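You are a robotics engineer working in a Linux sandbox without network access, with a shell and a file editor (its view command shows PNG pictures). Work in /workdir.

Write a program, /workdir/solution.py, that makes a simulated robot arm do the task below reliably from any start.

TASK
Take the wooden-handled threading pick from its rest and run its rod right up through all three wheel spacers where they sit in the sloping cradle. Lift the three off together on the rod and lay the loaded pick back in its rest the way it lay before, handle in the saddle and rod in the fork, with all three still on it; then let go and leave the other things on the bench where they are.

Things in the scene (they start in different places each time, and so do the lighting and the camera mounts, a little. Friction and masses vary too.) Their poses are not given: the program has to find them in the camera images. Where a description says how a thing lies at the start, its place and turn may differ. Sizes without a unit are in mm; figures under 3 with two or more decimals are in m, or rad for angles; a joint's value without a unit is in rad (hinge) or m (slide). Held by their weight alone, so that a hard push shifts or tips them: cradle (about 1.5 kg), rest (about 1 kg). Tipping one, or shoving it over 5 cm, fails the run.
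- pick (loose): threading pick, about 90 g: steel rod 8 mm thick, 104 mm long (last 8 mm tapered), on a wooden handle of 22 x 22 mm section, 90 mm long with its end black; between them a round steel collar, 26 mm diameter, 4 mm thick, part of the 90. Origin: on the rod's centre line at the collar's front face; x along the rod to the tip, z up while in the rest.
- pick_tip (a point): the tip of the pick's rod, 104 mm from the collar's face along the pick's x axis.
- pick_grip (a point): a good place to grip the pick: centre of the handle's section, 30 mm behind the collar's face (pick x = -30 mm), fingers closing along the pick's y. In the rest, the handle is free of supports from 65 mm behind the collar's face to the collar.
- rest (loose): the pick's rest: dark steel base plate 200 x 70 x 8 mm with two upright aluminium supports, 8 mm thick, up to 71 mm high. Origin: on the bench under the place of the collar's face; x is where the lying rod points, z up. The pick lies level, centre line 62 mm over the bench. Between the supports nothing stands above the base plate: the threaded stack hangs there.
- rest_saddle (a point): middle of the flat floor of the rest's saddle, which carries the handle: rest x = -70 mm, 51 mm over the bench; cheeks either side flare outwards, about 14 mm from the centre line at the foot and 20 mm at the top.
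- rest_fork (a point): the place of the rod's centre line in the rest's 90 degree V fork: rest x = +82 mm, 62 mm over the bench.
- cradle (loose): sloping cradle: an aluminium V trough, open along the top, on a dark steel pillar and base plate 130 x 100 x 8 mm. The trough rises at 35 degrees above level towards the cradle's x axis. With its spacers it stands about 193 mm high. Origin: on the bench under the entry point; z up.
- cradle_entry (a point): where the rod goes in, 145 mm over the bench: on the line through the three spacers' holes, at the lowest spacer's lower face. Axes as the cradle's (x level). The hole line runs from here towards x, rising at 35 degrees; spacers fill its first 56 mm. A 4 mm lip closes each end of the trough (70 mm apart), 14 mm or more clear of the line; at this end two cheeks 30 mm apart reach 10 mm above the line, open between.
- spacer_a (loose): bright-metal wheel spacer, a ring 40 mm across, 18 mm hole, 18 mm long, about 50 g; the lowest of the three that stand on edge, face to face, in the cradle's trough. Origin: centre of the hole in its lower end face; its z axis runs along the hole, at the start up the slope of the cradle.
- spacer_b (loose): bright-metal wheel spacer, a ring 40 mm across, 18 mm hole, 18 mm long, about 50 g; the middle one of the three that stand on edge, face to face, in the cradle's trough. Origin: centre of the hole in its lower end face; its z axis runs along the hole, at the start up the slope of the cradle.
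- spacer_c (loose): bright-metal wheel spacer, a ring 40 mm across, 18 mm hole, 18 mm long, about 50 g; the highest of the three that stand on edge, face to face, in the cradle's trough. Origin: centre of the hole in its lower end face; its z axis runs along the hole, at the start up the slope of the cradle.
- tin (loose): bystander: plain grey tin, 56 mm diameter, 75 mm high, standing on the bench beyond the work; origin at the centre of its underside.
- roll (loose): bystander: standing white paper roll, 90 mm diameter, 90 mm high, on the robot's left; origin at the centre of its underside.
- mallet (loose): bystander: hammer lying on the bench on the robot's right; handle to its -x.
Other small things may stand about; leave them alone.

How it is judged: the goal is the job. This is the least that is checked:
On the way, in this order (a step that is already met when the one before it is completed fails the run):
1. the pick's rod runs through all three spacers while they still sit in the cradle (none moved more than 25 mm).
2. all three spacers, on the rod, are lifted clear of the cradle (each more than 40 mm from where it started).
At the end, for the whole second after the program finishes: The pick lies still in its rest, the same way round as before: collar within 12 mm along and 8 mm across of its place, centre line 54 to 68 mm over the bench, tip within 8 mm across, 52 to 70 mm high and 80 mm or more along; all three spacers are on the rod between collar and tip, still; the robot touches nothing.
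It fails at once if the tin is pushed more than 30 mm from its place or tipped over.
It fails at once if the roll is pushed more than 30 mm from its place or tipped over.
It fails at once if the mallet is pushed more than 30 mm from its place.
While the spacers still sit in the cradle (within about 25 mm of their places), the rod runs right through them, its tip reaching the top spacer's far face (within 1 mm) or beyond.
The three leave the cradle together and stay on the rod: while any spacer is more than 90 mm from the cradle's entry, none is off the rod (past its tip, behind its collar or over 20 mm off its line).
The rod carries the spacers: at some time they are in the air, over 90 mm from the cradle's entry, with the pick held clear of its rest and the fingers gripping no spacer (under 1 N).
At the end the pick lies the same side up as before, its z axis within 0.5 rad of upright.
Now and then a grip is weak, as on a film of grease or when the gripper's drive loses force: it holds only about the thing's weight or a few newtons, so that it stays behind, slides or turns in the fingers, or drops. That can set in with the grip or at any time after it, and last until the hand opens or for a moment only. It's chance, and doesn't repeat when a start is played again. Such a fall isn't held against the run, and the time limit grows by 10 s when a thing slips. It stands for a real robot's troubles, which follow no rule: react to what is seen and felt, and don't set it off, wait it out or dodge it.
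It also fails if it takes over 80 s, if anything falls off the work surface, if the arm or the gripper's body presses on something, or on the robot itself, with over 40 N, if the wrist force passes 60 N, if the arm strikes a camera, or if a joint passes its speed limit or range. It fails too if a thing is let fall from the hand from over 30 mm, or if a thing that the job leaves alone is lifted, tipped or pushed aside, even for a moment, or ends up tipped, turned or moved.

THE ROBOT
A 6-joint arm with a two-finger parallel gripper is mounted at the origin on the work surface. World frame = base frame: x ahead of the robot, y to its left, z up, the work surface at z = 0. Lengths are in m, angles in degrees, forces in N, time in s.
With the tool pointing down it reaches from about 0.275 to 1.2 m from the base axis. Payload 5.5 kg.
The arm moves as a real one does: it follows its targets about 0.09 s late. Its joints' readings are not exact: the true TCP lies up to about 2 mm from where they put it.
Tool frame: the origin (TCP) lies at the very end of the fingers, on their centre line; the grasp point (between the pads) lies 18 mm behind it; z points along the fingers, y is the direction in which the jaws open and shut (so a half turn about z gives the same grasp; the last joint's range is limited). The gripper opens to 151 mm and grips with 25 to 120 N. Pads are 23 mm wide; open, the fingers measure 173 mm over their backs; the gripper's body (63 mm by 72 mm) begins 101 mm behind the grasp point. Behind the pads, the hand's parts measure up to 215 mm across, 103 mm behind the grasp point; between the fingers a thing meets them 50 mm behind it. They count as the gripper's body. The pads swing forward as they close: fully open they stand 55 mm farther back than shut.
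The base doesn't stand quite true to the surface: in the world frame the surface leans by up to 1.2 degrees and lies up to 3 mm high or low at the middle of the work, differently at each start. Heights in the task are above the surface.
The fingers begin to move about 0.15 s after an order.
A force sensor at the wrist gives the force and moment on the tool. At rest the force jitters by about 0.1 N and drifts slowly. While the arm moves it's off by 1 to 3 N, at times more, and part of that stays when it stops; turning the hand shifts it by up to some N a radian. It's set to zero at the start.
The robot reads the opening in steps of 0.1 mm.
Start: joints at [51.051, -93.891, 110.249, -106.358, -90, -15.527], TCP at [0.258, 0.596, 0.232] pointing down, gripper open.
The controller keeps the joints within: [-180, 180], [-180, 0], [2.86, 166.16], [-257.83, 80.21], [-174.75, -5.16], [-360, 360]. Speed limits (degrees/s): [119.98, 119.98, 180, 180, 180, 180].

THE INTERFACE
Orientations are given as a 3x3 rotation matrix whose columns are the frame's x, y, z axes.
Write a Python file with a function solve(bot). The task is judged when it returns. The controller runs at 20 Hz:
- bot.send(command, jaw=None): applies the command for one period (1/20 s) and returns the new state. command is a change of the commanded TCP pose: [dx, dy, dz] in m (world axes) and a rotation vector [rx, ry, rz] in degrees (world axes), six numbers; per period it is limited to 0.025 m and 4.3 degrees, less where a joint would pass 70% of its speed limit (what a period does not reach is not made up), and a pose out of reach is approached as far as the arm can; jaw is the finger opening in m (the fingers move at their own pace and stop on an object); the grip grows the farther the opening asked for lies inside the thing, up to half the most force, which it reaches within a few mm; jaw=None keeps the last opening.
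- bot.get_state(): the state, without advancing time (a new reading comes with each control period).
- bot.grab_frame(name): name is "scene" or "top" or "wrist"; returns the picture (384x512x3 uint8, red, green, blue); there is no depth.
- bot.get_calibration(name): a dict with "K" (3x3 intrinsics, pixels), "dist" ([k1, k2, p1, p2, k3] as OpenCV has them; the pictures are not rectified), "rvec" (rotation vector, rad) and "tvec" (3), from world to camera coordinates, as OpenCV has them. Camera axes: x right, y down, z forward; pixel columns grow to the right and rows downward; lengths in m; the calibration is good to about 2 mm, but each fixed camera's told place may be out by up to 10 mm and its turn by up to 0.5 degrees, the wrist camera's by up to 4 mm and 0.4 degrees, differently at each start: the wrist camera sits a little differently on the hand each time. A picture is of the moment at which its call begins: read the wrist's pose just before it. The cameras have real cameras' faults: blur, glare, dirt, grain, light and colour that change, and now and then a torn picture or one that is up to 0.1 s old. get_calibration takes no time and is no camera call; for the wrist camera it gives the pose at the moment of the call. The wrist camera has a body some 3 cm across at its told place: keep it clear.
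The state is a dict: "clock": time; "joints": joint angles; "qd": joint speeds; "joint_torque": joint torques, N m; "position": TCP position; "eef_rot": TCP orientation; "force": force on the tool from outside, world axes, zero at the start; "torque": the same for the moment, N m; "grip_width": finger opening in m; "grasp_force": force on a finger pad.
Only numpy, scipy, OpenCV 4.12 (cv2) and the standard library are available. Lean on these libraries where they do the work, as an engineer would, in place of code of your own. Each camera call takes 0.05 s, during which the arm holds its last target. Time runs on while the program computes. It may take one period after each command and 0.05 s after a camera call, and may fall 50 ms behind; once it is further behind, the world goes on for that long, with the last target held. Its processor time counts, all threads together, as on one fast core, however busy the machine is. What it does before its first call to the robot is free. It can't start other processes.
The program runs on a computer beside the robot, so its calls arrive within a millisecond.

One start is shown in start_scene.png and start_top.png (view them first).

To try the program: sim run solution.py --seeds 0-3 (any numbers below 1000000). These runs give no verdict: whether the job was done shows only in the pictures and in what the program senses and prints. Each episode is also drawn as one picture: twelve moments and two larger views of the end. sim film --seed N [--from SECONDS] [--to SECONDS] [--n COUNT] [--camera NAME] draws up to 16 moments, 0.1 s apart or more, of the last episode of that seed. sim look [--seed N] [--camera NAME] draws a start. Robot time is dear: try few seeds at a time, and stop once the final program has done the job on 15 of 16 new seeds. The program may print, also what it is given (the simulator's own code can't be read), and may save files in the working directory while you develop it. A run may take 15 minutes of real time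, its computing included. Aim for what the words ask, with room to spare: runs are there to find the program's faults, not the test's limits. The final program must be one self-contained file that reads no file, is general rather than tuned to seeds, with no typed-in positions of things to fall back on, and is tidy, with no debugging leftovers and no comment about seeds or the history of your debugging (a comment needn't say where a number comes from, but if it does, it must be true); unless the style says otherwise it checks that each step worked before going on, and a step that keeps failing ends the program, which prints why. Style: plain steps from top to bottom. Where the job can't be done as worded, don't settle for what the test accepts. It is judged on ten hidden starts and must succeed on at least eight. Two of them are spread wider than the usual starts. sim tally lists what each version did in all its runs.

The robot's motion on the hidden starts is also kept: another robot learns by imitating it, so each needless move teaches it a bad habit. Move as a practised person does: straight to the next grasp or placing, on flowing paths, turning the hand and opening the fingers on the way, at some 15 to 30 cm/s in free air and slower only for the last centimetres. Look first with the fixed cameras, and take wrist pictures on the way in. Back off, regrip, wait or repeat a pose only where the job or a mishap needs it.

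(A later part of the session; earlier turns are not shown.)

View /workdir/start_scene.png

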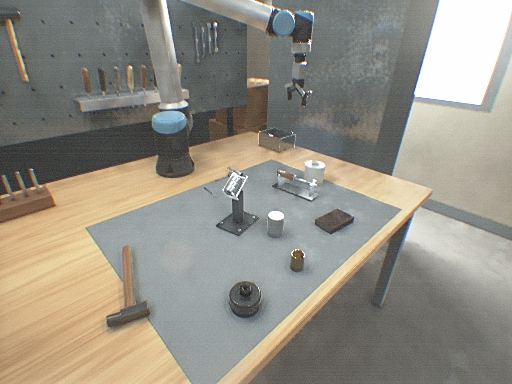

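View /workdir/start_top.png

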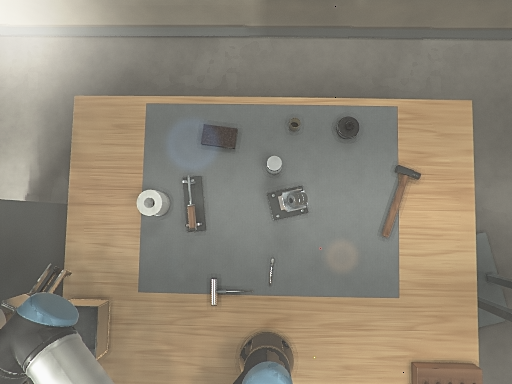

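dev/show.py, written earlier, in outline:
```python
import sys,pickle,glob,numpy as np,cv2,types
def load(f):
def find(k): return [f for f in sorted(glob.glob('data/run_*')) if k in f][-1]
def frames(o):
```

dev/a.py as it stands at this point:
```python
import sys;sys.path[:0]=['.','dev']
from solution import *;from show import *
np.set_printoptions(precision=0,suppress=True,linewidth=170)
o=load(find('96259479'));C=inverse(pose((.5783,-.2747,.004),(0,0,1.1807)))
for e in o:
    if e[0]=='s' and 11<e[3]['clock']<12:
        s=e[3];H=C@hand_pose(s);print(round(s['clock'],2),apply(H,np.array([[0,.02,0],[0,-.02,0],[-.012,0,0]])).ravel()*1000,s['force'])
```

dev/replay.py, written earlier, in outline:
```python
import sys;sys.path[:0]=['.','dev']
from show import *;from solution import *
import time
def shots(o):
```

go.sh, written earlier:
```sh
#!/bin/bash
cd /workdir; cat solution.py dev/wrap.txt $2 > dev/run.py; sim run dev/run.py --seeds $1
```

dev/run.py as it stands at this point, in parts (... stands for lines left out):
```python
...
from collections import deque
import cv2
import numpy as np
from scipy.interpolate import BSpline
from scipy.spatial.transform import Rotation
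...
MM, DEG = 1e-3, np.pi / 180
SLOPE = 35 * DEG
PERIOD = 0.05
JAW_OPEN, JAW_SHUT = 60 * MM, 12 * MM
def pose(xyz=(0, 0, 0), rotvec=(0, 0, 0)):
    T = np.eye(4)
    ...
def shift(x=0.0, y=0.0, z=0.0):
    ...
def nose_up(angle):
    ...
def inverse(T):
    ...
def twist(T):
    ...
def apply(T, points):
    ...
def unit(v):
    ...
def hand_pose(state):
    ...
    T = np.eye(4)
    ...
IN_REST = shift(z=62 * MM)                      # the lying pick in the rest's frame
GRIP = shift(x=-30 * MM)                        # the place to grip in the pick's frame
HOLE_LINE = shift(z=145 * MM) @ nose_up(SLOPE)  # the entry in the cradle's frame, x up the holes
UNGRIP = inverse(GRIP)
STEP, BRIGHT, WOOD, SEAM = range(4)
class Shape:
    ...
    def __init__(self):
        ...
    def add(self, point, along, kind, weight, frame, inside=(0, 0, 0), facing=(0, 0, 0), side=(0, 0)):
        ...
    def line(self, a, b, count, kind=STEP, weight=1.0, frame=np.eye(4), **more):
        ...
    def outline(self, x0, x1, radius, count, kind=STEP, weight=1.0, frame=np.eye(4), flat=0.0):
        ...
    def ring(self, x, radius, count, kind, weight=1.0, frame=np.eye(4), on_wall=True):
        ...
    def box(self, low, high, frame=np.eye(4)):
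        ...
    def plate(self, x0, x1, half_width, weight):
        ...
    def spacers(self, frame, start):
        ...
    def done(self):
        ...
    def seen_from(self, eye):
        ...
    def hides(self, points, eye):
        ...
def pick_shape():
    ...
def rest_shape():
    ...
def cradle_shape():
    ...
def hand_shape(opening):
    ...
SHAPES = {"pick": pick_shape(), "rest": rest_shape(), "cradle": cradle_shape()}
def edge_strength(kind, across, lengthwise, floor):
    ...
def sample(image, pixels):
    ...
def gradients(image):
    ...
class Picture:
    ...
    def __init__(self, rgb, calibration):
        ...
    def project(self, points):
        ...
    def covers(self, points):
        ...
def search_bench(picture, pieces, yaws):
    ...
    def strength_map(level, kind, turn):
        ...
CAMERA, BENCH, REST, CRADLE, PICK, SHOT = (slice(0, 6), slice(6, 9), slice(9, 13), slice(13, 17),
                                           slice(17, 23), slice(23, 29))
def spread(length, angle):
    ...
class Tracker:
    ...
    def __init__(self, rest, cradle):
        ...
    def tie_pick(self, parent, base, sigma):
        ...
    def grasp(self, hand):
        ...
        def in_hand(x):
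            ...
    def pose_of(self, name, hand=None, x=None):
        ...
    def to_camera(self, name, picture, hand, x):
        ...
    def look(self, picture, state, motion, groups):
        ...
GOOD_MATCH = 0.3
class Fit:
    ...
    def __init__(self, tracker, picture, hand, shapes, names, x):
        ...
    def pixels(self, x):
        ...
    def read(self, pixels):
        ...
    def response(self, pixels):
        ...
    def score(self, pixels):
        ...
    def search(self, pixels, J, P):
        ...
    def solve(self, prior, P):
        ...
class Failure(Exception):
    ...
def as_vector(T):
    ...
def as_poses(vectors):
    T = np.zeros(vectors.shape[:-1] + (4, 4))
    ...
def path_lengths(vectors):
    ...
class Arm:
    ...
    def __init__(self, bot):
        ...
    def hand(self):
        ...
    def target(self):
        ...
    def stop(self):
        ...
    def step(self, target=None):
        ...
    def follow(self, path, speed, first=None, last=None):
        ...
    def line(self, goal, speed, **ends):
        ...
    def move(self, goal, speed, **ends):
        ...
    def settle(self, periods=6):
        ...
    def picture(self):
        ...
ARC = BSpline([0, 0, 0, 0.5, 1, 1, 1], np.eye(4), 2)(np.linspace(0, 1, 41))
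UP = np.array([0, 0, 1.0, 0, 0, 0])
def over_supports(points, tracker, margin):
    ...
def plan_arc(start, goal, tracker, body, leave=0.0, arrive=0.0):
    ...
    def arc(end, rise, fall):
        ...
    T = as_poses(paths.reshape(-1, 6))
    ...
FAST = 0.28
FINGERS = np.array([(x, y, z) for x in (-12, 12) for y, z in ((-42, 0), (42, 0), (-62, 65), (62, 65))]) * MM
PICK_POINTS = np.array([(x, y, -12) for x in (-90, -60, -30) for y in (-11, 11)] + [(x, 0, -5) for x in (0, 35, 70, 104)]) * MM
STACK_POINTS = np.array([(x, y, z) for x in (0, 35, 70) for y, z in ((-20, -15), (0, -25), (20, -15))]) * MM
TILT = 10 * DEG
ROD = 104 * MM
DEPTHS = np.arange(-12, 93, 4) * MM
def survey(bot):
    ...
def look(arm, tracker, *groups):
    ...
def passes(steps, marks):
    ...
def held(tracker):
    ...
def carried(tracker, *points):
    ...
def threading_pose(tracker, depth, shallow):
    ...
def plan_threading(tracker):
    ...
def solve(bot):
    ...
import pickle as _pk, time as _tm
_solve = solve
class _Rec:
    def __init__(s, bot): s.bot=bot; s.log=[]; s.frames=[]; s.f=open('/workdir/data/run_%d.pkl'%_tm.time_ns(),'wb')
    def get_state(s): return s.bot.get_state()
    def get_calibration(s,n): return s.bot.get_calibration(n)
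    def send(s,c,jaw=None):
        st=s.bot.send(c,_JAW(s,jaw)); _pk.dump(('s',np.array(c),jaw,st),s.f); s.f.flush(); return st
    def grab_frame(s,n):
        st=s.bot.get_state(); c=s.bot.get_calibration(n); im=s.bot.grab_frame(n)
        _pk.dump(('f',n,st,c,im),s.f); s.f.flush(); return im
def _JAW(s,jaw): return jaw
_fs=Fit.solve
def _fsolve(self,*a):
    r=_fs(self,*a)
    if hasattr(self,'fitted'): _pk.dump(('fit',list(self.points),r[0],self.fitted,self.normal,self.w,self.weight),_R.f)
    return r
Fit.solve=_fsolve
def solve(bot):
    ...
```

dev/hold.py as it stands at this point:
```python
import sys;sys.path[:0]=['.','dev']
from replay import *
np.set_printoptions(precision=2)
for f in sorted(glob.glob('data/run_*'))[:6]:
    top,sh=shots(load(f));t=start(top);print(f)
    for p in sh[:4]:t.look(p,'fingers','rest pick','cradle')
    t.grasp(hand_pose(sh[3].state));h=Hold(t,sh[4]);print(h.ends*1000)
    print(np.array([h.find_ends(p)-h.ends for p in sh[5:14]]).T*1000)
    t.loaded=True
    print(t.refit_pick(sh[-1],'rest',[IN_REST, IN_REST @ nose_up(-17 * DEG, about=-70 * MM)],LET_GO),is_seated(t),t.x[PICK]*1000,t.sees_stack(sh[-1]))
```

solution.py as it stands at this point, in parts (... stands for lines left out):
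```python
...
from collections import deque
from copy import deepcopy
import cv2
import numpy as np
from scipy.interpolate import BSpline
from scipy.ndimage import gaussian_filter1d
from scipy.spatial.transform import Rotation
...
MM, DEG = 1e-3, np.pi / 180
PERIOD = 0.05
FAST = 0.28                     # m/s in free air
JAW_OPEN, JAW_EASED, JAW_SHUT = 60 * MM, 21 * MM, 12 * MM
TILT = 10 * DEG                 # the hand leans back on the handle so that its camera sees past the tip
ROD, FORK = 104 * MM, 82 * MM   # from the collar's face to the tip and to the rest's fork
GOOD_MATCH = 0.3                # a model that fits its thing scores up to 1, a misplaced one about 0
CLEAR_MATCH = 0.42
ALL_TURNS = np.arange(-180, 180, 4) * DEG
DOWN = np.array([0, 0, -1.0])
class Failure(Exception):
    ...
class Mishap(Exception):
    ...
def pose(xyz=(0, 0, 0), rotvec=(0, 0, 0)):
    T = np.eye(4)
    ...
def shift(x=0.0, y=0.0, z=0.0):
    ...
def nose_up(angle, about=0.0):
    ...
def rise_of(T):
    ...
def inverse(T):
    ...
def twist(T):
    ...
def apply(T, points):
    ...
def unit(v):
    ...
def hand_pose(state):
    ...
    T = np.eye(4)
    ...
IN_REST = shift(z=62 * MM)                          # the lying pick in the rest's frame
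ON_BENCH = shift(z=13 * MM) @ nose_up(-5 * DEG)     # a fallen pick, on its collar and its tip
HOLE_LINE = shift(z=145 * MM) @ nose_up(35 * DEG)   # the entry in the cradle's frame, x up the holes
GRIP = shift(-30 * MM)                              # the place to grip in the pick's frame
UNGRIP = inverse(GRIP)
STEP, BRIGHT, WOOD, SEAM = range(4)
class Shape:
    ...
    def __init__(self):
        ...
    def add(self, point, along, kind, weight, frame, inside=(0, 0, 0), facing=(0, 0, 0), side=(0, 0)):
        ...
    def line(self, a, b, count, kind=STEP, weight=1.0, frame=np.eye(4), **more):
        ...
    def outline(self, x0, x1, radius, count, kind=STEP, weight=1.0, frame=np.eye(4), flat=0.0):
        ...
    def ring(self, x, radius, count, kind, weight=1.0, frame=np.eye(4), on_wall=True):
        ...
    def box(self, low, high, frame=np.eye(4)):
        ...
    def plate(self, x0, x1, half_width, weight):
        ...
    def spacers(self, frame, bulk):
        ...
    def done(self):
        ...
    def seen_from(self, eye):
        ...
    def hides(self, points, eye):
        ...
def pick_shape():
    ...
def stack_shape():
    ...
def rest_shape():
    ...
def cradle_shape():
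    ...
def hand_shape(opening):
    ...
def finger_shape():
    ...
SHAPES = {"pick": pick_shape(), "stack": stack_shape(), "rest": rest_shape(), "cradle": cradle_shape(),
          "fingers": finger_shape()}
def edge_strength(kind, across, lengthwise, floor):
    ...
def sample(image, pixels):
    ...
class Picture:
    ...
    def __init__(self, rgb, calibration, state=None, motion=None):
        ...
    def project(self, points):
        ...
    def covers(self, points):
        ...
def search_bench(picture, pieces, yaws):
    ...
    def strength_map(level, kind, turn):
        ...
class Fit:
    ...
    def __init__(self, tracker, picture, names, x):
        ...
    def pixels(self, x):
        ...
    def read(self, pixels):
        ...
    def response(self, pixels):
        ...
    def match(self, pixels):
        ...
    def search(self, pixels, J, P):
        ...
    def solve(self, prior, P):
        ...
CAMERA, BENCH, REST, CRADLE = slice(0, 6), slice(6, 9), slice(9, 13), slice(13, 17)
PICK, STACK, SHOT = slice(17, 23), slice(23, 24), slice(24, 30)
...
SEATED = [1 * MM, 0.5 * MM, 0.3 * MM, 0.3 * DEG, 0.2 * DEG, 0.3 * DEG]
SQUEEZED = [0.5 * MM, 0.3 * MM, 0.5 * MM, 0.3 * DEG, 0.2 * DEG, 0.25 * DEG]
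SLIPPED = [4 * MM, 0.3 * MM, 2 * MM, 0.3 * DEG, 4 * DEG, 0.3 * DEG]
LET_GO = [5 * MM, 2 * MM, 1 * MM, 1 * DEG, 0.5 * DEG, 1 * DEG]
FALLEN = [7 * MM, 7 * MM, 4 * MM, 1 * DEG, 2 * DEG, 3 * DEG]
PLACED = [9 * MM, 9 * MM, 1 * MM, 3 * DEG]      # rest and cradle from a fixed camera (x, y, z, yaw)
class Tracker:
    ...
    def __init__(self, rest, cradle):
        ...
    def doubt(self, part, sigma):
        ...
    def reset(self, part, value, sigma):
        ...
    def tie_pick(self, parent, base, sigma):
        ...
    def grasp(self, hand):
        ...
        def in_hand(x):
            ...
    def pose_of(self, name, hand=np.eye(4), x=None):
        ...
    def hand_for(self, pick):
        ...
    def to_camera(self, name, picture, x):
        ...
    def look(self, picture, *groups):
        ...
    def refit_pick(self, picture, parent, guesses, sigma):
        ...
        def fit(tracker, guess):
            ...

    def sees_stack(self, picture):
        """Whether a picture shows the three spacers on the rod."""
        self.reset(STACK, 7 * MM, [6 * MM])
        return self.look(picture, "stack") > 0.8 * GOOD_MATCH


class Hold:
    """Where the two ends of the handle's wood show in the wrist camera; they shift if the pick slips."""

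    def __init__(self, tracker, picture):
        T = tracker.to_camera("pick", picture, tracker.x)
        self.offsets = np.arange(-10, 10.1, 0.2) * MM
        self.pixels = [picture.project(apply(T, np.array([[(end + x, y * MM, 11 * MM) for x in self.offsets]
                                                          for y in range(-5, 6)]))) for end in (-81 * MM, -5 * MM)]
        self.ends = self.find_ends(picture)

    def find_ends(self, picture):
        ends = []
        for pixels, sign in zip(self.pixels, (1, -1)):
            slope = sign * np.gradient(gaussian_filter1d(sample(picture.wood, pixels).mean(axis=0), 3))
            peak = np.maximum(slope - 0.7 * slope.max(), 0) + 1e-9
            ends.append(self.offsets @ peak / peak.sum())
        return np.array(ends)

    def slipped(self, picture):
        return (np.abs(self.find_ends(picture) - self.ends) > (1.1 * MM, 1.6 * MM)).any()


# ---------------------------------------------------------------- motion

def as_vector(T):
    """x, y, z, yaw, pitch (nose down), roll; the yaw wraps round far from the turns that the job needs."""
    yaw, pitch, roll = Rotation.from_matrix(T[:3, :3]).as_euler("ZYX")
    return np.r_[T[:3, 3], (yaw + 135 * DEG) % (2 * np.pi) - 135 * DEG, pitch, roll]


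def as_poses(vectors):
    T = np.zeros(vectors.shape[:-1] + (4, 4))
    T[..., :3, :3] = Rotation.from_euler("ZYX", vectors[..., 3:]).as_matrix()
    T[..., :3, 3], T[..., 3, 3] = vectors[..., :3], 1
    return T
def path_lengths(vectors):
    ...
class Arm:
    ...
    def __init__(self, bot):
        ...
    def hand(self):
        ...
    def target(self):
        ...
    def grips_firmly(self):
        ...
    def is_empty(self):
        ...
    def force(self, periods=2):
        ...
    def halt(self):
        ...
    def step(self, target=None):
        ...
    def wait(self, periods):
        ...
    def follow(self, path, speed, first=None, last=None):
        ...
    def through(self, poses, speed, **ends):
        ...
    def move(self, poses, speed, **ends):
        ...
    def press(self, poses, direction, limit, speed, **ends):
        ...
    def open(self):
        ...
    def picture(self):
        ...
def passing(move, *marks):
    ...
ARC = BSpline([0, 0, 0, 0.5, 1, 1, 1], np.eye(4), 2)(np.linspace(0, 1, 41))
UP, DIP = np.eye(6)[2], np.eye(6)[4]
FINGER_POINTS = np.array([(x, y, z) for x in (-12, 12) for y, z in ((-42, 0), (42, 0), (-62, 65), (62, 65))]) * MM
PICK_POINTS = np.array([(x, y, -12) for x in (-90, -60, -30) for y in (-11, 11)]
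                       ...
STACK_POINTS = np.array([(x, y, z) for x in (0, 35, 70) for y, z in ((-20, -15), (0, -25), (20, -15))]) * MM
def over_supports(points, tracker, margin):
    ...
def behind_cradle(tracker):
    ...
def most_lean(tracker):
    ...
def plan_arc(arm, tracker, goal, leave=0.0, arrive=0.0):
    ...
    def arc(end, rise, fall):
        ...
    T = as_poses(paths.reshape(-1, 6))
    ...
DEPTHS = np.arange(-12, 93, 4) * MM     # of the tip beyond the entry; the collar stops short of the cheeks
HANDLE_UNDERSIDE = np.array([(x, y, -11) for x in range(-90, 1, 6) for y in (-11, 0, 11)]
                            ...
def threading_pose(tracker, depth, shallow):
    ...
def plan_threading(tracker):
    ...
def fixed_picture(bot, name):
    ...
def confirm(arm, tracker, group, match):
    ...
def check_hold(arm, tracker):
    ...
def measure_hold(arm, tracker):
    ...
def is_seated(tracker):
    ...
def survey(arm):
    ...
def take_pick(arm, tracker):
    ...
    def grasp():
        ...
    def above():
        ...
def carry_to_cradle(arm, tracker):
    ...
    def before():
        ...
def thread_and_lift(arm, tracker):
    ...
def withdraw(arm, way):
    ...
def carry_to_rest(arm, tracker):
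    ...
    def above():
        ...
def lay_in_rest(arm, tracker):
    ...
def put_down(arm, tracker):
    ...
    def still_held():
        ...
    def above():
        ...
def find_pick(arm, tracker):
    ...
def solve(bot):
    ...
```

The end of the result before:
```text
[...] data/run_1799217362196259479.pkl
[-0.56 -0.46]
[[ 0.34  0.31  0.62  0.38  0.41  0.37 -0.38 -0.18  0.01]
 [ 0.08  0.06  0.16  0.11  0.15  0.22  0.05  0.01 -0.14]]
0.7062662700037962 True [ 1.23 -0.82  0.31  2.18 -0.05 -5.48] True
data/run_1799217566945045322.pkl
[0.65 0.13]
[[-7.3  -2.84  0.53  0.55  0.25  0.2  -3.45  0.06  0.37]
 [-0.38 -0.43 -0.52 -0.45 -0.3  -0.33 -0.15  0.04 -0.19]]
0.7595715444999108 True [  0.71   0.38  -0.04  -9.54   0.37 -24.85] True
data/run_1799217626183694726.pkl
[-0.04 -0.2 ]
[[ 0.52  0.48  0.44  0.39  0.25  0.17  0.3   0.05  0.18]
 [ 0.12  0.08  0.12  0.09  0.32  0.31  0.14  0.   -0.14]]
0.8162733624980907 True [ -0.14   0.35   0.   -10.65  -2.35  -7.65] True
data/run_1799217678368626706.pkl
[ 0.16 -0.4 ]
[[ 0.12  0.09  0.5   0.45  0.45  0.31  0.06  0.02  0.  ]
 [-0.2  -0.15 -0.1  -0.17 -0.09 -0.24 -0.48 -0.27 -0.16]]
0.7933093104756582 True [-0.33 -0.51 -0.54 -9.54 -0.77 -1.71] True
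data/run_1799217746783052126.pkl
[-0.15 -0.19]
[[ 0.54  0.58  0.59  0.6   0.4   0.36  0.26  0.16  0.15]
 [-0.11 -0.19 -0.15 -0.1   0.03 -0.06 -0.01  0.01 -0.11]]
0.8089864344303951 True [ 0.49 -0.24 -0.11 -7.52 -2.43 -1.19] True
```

```bash
cd /workdir; python3 - <<'E'
s=open('solution.py').read()
i=s.index("    def find_ends");j=s.index("    def slipped")
s=s[:i]+'''    def find_ends(self, picture):
        def rising(image, pixels):
            return np.maximum(gaussian_filter1d(sample(image, pixels).mean(axis=0), 3, order=1), 0)

        rear, front = self.pixels       # behind the wood is the black end, before it the collar
        slopes = np.array([np.sqrt(rising(picture.wood, rear) * rising(picture.grey + picture.wood, rear)),
                           rising(-picture.wood, front)])
        peaks = np.maximum(slopes - 0.7 * slopes.max(axis=1, keepdims=True), 0) + 1e-9
        return peaks @ self.offsets / peaks.sum(axis=1)

'''+s[j:]
s=s.replace("(1.1 * MM, 1.6 * MM)","(1.3 * MM, 1.8 * MM)")
open('solution.py','w').write(s)
E
python3 dev/hold.py; sed -i 's/^_fs=Fit.solve/_fs=Fit.solve/; s/    if hasattr(self,.fitted.): .*/    if r[0]: _pk.dump(("fit",list(self.points),r[0],self.pixels(r[1]),self.normal,self.weight*self.response(self.pixels(r[1])[:,None])[1][:,0],self.weight),_R.f)/' dev/wrap.txt
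cat >> dev/wrap.txt <<'E'
_sl=Hold.slipped
def _slipped(self,p):
    _D.append((round(p.state['clock'],1),*np.round((self.find_ends(p)-self.ends)*1000,1).tolist())); return _sl(self,p)
Hold.slipped=_slipped;_D=[];_M=[]
_fs2=Fit.solve
def _f2(self,*a):
    r=_fs2(self,*a);_M.append('%s%.2f'%(''.join(n[0] for n in self.points),r[0]));return r
Fit.solve=_f2
_s2=solve
def solve(bot):
    try:_s2(bot)
    finally: print(_D); print(' '.join(_M[:70]))
E
dev/go.sh 2-5
```

```text
data/run_1799217361951316172.pkl
[ 0.62 -0.47]
[[-0.11  0.15  0.15  0.15  0.41  0.33  0.41  0.09  0.13]
 [-0.22 -0.18  0.03  0.11 -0.12 -0.13 -0.57 -0.62 -0.15]]
0.8326605874731484 True [  0.55  -0.58  -0.44  -1.12  -0.08 -13.3 ] True
data/run_1799217362196259479.pkl
[-0.35 -0.45]
[[ 0.32  0.34  0.53  0.52  0.42  0.46 -0.13 -0.11  0.07]
 [ 0.08  0.06  0.15  0.11  0.15  0.21  0.05  0.02 -0.14]]
0.7062662700037962 True [ 1.23 -0.82  0.31  2.18 -0.05 -5.48] True
data/run_1799217566945045322.pkl
[0.74 0.13]
[[-0.12  0.32  0.85  0.84  0.83  0.73  0.14  0.07  0.32]
 [-0.38 -0.43 -0.52 -0.45 -0.3  -0.33 -0.15  0.04 -0.19]]
0.7595715444999108 True [  0.71   0.38  -0.04  -9.54   0.37 -24.85] True
data/run_1799217626183694726.pkl
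[-0.02 -0.2 ]
[[ 0.51  0.82  0.6   0.47  0.37  0.16  0.34  0.11  0.11]
 [ 0.12  0.08  0.12  0.09  0.32  0.31  0.14  0.   -0.14]]
0.8162733624980907 True [ -0.14   0.35   0.   -10.65  -2.35  -7.65] True
data/run_1799217678368626706.pkl
[ 0.47 -0.4 ]
[[-0.03 -0.05  0.47  0.48  0.41  0.38  0.01 -0.05  0.02]
 [-0.2  -0.15 -0.1  -0.17 -0.09 -0.24 -0.48 -0.27 -0.16]]
0.7933093104756582 True [-0.33 -0.51 -0.54 -9.54 -0.77 -1.71] True
data/run_1799217746783052126.pkl
[ 0.   -0.19]
[[ 0.79  0.96  0.87  0.84  0.58  0.52  0.22  0.07  0.1 ]
 [-0.11 -0.19 -0.15 -0.1   0.03 -0.06 -0.01  0.01 -0.11]]
0.8089864344303951 True [ 0.49 -0.24 -0.11 -7.52 -2.43 -1.19] True
seed 2: ran (17.87 s, 0.62 s of it while the program computed)
  peaks (forces smoothed over 0.04 s; joint_speed as a share of its limit): {'wrist_N': 7.31, 'joint_speed': 0.5}
  printed:
    /workdir/data/run_1799218468945821436.pkl
    Done: the pick lies in its rest with the spacers on it.
    [(5.2, -0.1, -0.1), (7.8, 0.7, -0.2), (8.3, 0.6, -0.4), (8.7, 0.6, -0.4), (11.3, 0.5, 0.1), (14.3, 0.0, -0.5)]
    f0.92 rp0.75 rp0.72 c0.00 rp0.77 f0.90 rp0.79 c0.00 p0.85 c0.62 p0.65 c0.79 p0.65 c0.84 p0.66 s0.34 s0.58 r0.49 p0.77 p0.70 p0.77 s0.65
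seed 3: ran (29.58 s, 0.93 s of it while the program computed)
  peaks (forces smoothed over 0.04 s; joint_speed as a share of its limit): {'wrist_N': 8.83, 'joint_speed': 0.37}
  printed:
    /workdir/data/run_1799218468866024599.pkl
    Mishap: the pick has moved in the fingers.
    Done: the pick lies in its rest with the spacers on it.
    [(5.9, -0.0, -0.1), (8.0, 1.3, -0.0), (8.0, 1.4, 0.1), (17.4, 0.0, -0.0), (19.5, 1.0, 0.1), (20.0, 0.5, 0.1), (20.3, 0.5, 0.1), (22.9, 0.3, 0.2), (26.1, 0.0, -0.1)]
    f0.93 rp0.76 rp0.80 c0.88 rp0.79 f0.92 rp0.83 c0.00 p0.87 p0.30 p0.52 p0.52 p0.52 p0.51 p0.51 p0.56 p0.54 p0.54 p0.59 p0.66 p0.72 p0.70 p0.69 p0.70 p0.61 p0.72 p0.47 p0.51 p0.63 p0.62 p0.64 p0.65 p0.71 p0.61 p0.59 p0.83 p0.85 p0.86 p0.86 p0.85 p0.80 p0.69 p0.86 p0.83 p0.81 p0.83 rp0.78 c0.86 rp0.82 f0.91 rp0.83 c0.00 p0.84 c0.85 p0.61 c0.84 p0.70 c0.84 p0.75 s0.47 s0.61 r0.72 p0.75 p0.67 p0.75 s0.60
seed 4: ran (16.82 s, 0.42 s of it while the program computed)
  peaks (forces smoothed over 0.04 s; joint_speed as a share of its limit): {'wrist_N': 7.01, 'joint_speed': 0.42}
  printed:
    /workdir/data/run_1799218469093419438.pkl
    Done: the pick lies in its rest with the spacers on it.
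    [(5.0, -0.1, -0.1), (7.1, 0.2, 0.2), (7.7, 0.6, 0.2), (8.1, 0.6, 0.2), (10.7, 0.2, 0.1), (13.3, -0.0, -0.1)]
    f0.95 rp0.61 rp0.78 c0.90 rp0.78 f0.91 rp0.80 c0.00 p0.87 c0.63 p0.76 c0.80 p0.81 c0.82 p0.80 s0.49 s0.65 r0.73 p0.80 p0.64 p0.80 s0.58
seed 5: ran (18.0 s, 0.65 s of it while the program computed)
  peaks (forces smoothed over 0.04 s; joint_speed as a share of its limit): {'wrist_N': 6.98, 'joint_speed': 0.39}
  printed:
    /workdir/data/run_1799218468928930858.pkl
    Done: the pick lies in its rest with the spacers on it.
    [(6.0, -0.0, 0.0), (8.1, 0.4, -1.2), (8.6, 0.3, -0.9), (8.9, 0.3, -0.7), (11.6, 0.5, -0.7), (14.5, 0.1, -0.2)]
    f0.96 rp0.71 rp0.76 c0.76 rp0.77 f0.89 rp0.80 c0.00 p0.85 c0.82 p0.70 c0.81 p0.75 c0.83 p0.75 s0.38 s0.70 r0.68 p0.80 p0.67 p0.80 s0.63
seed 2 drawn, picture: /workdir/pics/film_14_2.png
seed 3 drawn, picture: /workdir/pics/film_14_3.png
seed 4 drawn, picture: /workdir/pics/film_14_4.png
seed 5 drawn, picture: /workdir/pics/film_14_5.png
4 run
```

```bash
cd /workdir; cat > dev/a.py <<'E'
import sys;sys.path[:0]=['.','dev']
from show import *
ims=[]
for k,idx in (('66024599',(4,5,6,7)),('28930858',(4,6,8,10)),('83052126',(4,6,7,12)),('45045322',(4,5,7,11))):
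    fr=[e for e in load(find(k)) if e[0]=='f' and e[1]=='wrist']
    for i in idx:
        im=fr[i][4];ims.append(cv2.resize(np.vstack([im[175:210,230:300],im[275:310,230:300]]),None,fx=6,fy=6,interpolation=cv2.INTER_NEAREST))
sheet(ims,4,'pics/t.png')
E
python3 dev/a.py
```

View /workdir/pics/t.png

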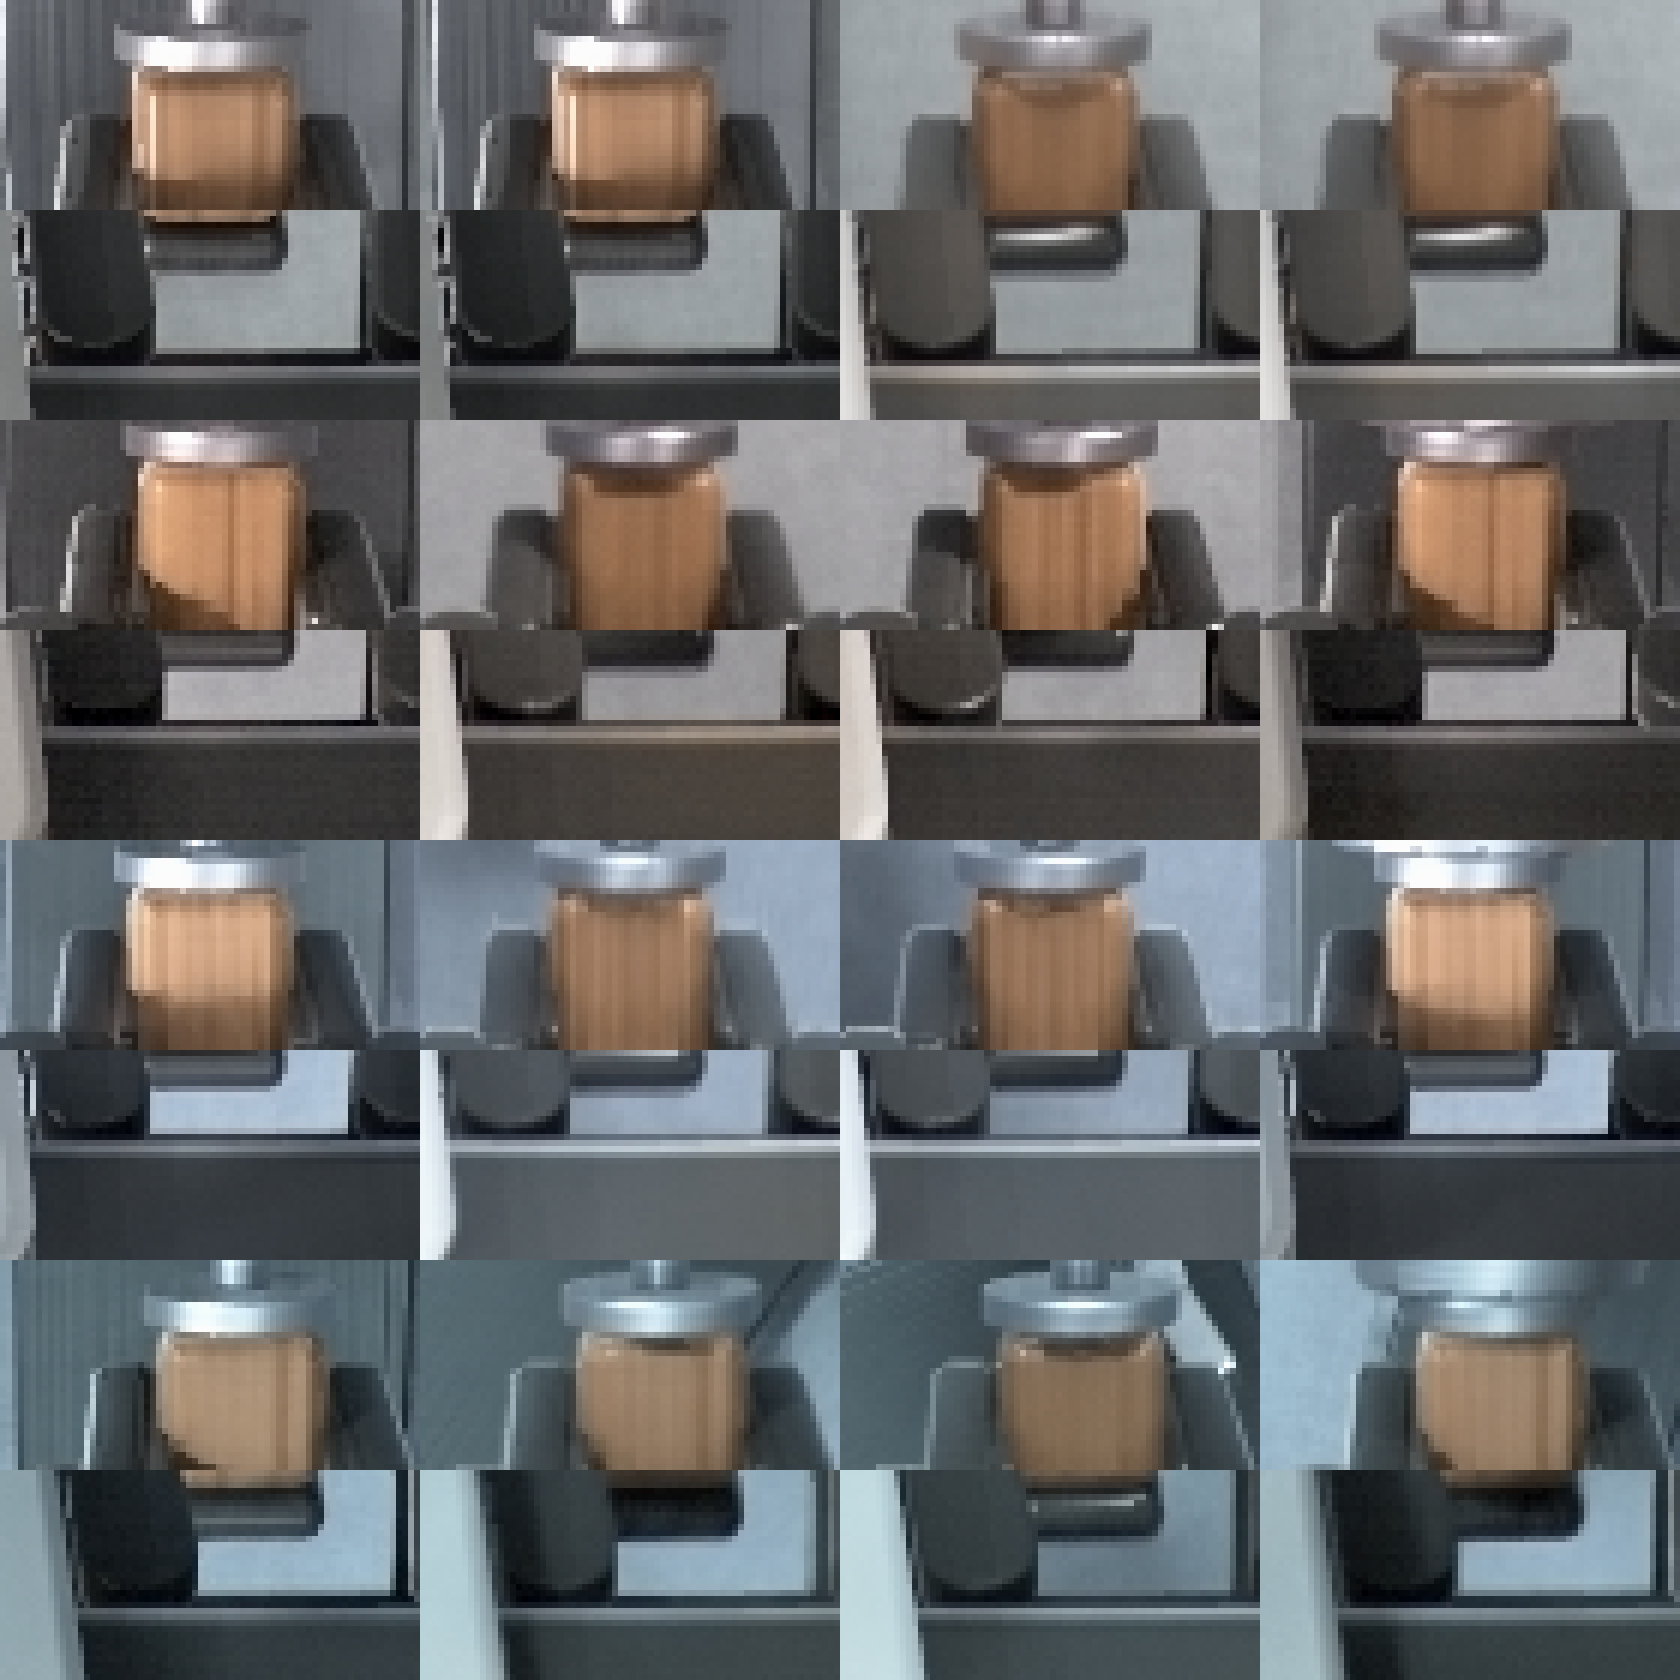

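```bash
cd /workdir; python3 - <<'E'
s=open('solution.py').read()
i=s.index("class Hold");j=s.index("# ---------------------------------------------------------------- motion")
s=s[:i]+'''class Hold:
    """Where the handle's black end and the two ends of its wood show in the wrist camera: marks that
    shift if the pick slips."""

    def __init__(self, tracker, picture):
        T = tracker.to_camera("pick", picture, tracker.x)
        self.offsets = np.arange(-10, 10.1, 0.2)
        self.pixels = [picture.project(apply(T, MM * np.array([[(mark + x, y, 11) for x in self.offsets]
                                                               for y in range(-7, 3)]))) for mark in (-89, -81, -5)]
        self.marks = self.find_marks(picture)

    def find_marks(self, picture):
        def rising(image, pixels):
            return np.maximum(gaussian_filter1d(sample(image, pixels).mean(axis=0), 3, order=1), 0)

        end, rear, front = self.pixels
        slopes = np.array([rising(-picture.grey, end) * (self.offsets < 3),
                           np.sqrt(rising(picture.wood, rear) * rising(picture.grey + picture.wood, rear)),
                           rising(-picture.wood, front)])
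        peaks = np.maximum(slopes - 0.7 * slopes.max(axis=1, keepdims=True), 0) + 1e-9
        return MM * peaks @ self.offsets / peaks.sum(axis=1)

    def slipped(self, picture):
        """Shading can move one mark a little, so a small shift counts only if it shows in two."""
        end, rear, front = self.find_marks(picture) - self.marks
        return max(abs(rear), abs(front)) > 2.5 * MM or (end * rear > 0 and min(abs(end), abs(rear)) > 1.0 * MM)


'''+s[j:]
open('solution.py','w').write(s)
E
sed -i 's/self.find_ends(p)-self.ends/self.find_marks(p)-self.marks/' dev/wrap.txt
cat > dev/hold.py <<'E'
import sys;sys.path[:0]=['.','dev']
from replay import *
np.set_printoptions(precision=1)
for n,f in enumerate(sorted(glob.glob('data/run_*'))):
    top,sh=shots(load(f));t=start(top);print(f)
    for p in sh[:4]:t.look(p,'fingers','rest pick','cradle')
    t.grasp(hand_pose(sh[3].state));h=Hold(t,sh[4]);print(h.marks*1000)
    print(np.array([h.find_marks(p)-h.marks for p in sh[5:] if p.state['grip_width']<.023]).T*1000)
E
python3 dev/hold.py
```

```text
data/run_1799217361951316172.pkl
[-0.3  0.8 -0.3]
[[-0.1 -0.1 -0.2 -0.2 -0.2 -0.1 -0.1 -0.2  0.2]
 [-0.2  0.1  0.1  0.1  0.4  0.3  0.3  0.   0.1]
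 [-0.1  0.   0.1  0.2  0.   0.  -0.6 -0.5 -0.2]]
data/run_1799217362196259479.pkl
[-7.5 -0.3 -0.3]
[[ 4.8  5.3  3.3  4.8  2.9  3.8  5.5  1.2 -0. ]
 [ 0.4  0.4  0.6  0.6  0.5  0.5 -0.1 -0.1  0.1]
 [ 0.   0.   0.1  0.1  0.2  0.2  0.   0.  -0.1]]
data/run_1799217566945045322.pkl
[0.2 0.8 0.2]
[[-0.1 -0.1 -0.2 -0.1  0.1 -7.7 -0.  -0.1  0.4]
 [-0.1  0.5  0.9  0.9  0.8  0.8  0.   0.1  0.3]
 [-0.3 -0.3 -0.5 -0.4 -0.3 -0.4 -0.3  0.  -0.2]]
data/run_1799217626183694726.pkl
[-0.7  0.  -0.2]
[[-0.1 -0.1 -0.2 -0.1 -0.1  0.  -0.2 -0.2  0.2]
 [ 0.6  0.8  0.5  0.4  0.5  0.2  0.3  0.1  0.1]
 [ 0.2  0.2  0.2  0.1  0.4  0.3  0.2  0.  -0.1]]
data/run_1799217678368626706.pkl
[-0.4  0.5 -0.4]
[[-0.1 -0.  -0.1 -0.2 -0.2 -0.1 -0.1 -0.1  0. ]
 [-0.1  0.   0.4  0.4  0.4  0.4 -0.  -0.   0. ]
 [-0.1 -0.1  0.  -0.  -0.  -0.2 -0.5 -0.3 -0.1]]
data/run_1799217746783052126.pkl
[-0.5  0.1 -0.1]
[[-0.4 -0.3 -0.1 -0.1 -0.  -0.1 -0.1 -0.1  0.1]
 [ 0.9  1.1  0.9  0.9  0.6  0.6  0.2  0.1  0.1]
 [-0.1 -0.2 -0.2 -0.1 -0.1 -0.2 -0.1 -0.  -0.1]]
data/run_1799218468866024599.pkl
[0.1 0.6 0.1]
[[ 0.  -0.   0.   0.   0.1 -0.8 -0.7 -0.8 -0.7 -0.7 -0.8 -0.9]
 [-0.   1.3  1.4  1.   0.  -0.6 -0.6  0.3 -0.2 -0.2 -0.3 -0.6]
 [-0.   0.1  0.1  0.1 -0.   0.2  0.2  0.3  0.3  0.3  0.4  0. ]]
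data/run_1799218468928930858.pkl
[-0.6  0.3 -0.2]
[[ 0.   0.1  0.1  0.1 -0.  -0.1]
 [-0.   0.4  0.4  0.4  0.6  0.1]
 [ 0.  -0.8 -0.6 -0.5 -0.6 -0.2]]
data/run_1799218468945821436.pkl
[0.  0.4 0.2]
[[-0.  -0.3 -0.2 -0.1 -0.3 -0.2]
 [-0.1  0.7  0.7  0.6  0.5  0.1]
 [-0.  -0.1 -0.1 -0.1  0.1 -0.5]]
data/run_1799218469093419438.pkl
[-0.1  0.1 -0. ]
[[ 0.  -0.4 -0.4 -0.4 -0.5 -0.1]
 [-0.1  0.2  0.7  0.7  0.3 -0. ]
 [-0.1  0.2  0.2  0.2  0.1 -0.1]]
```

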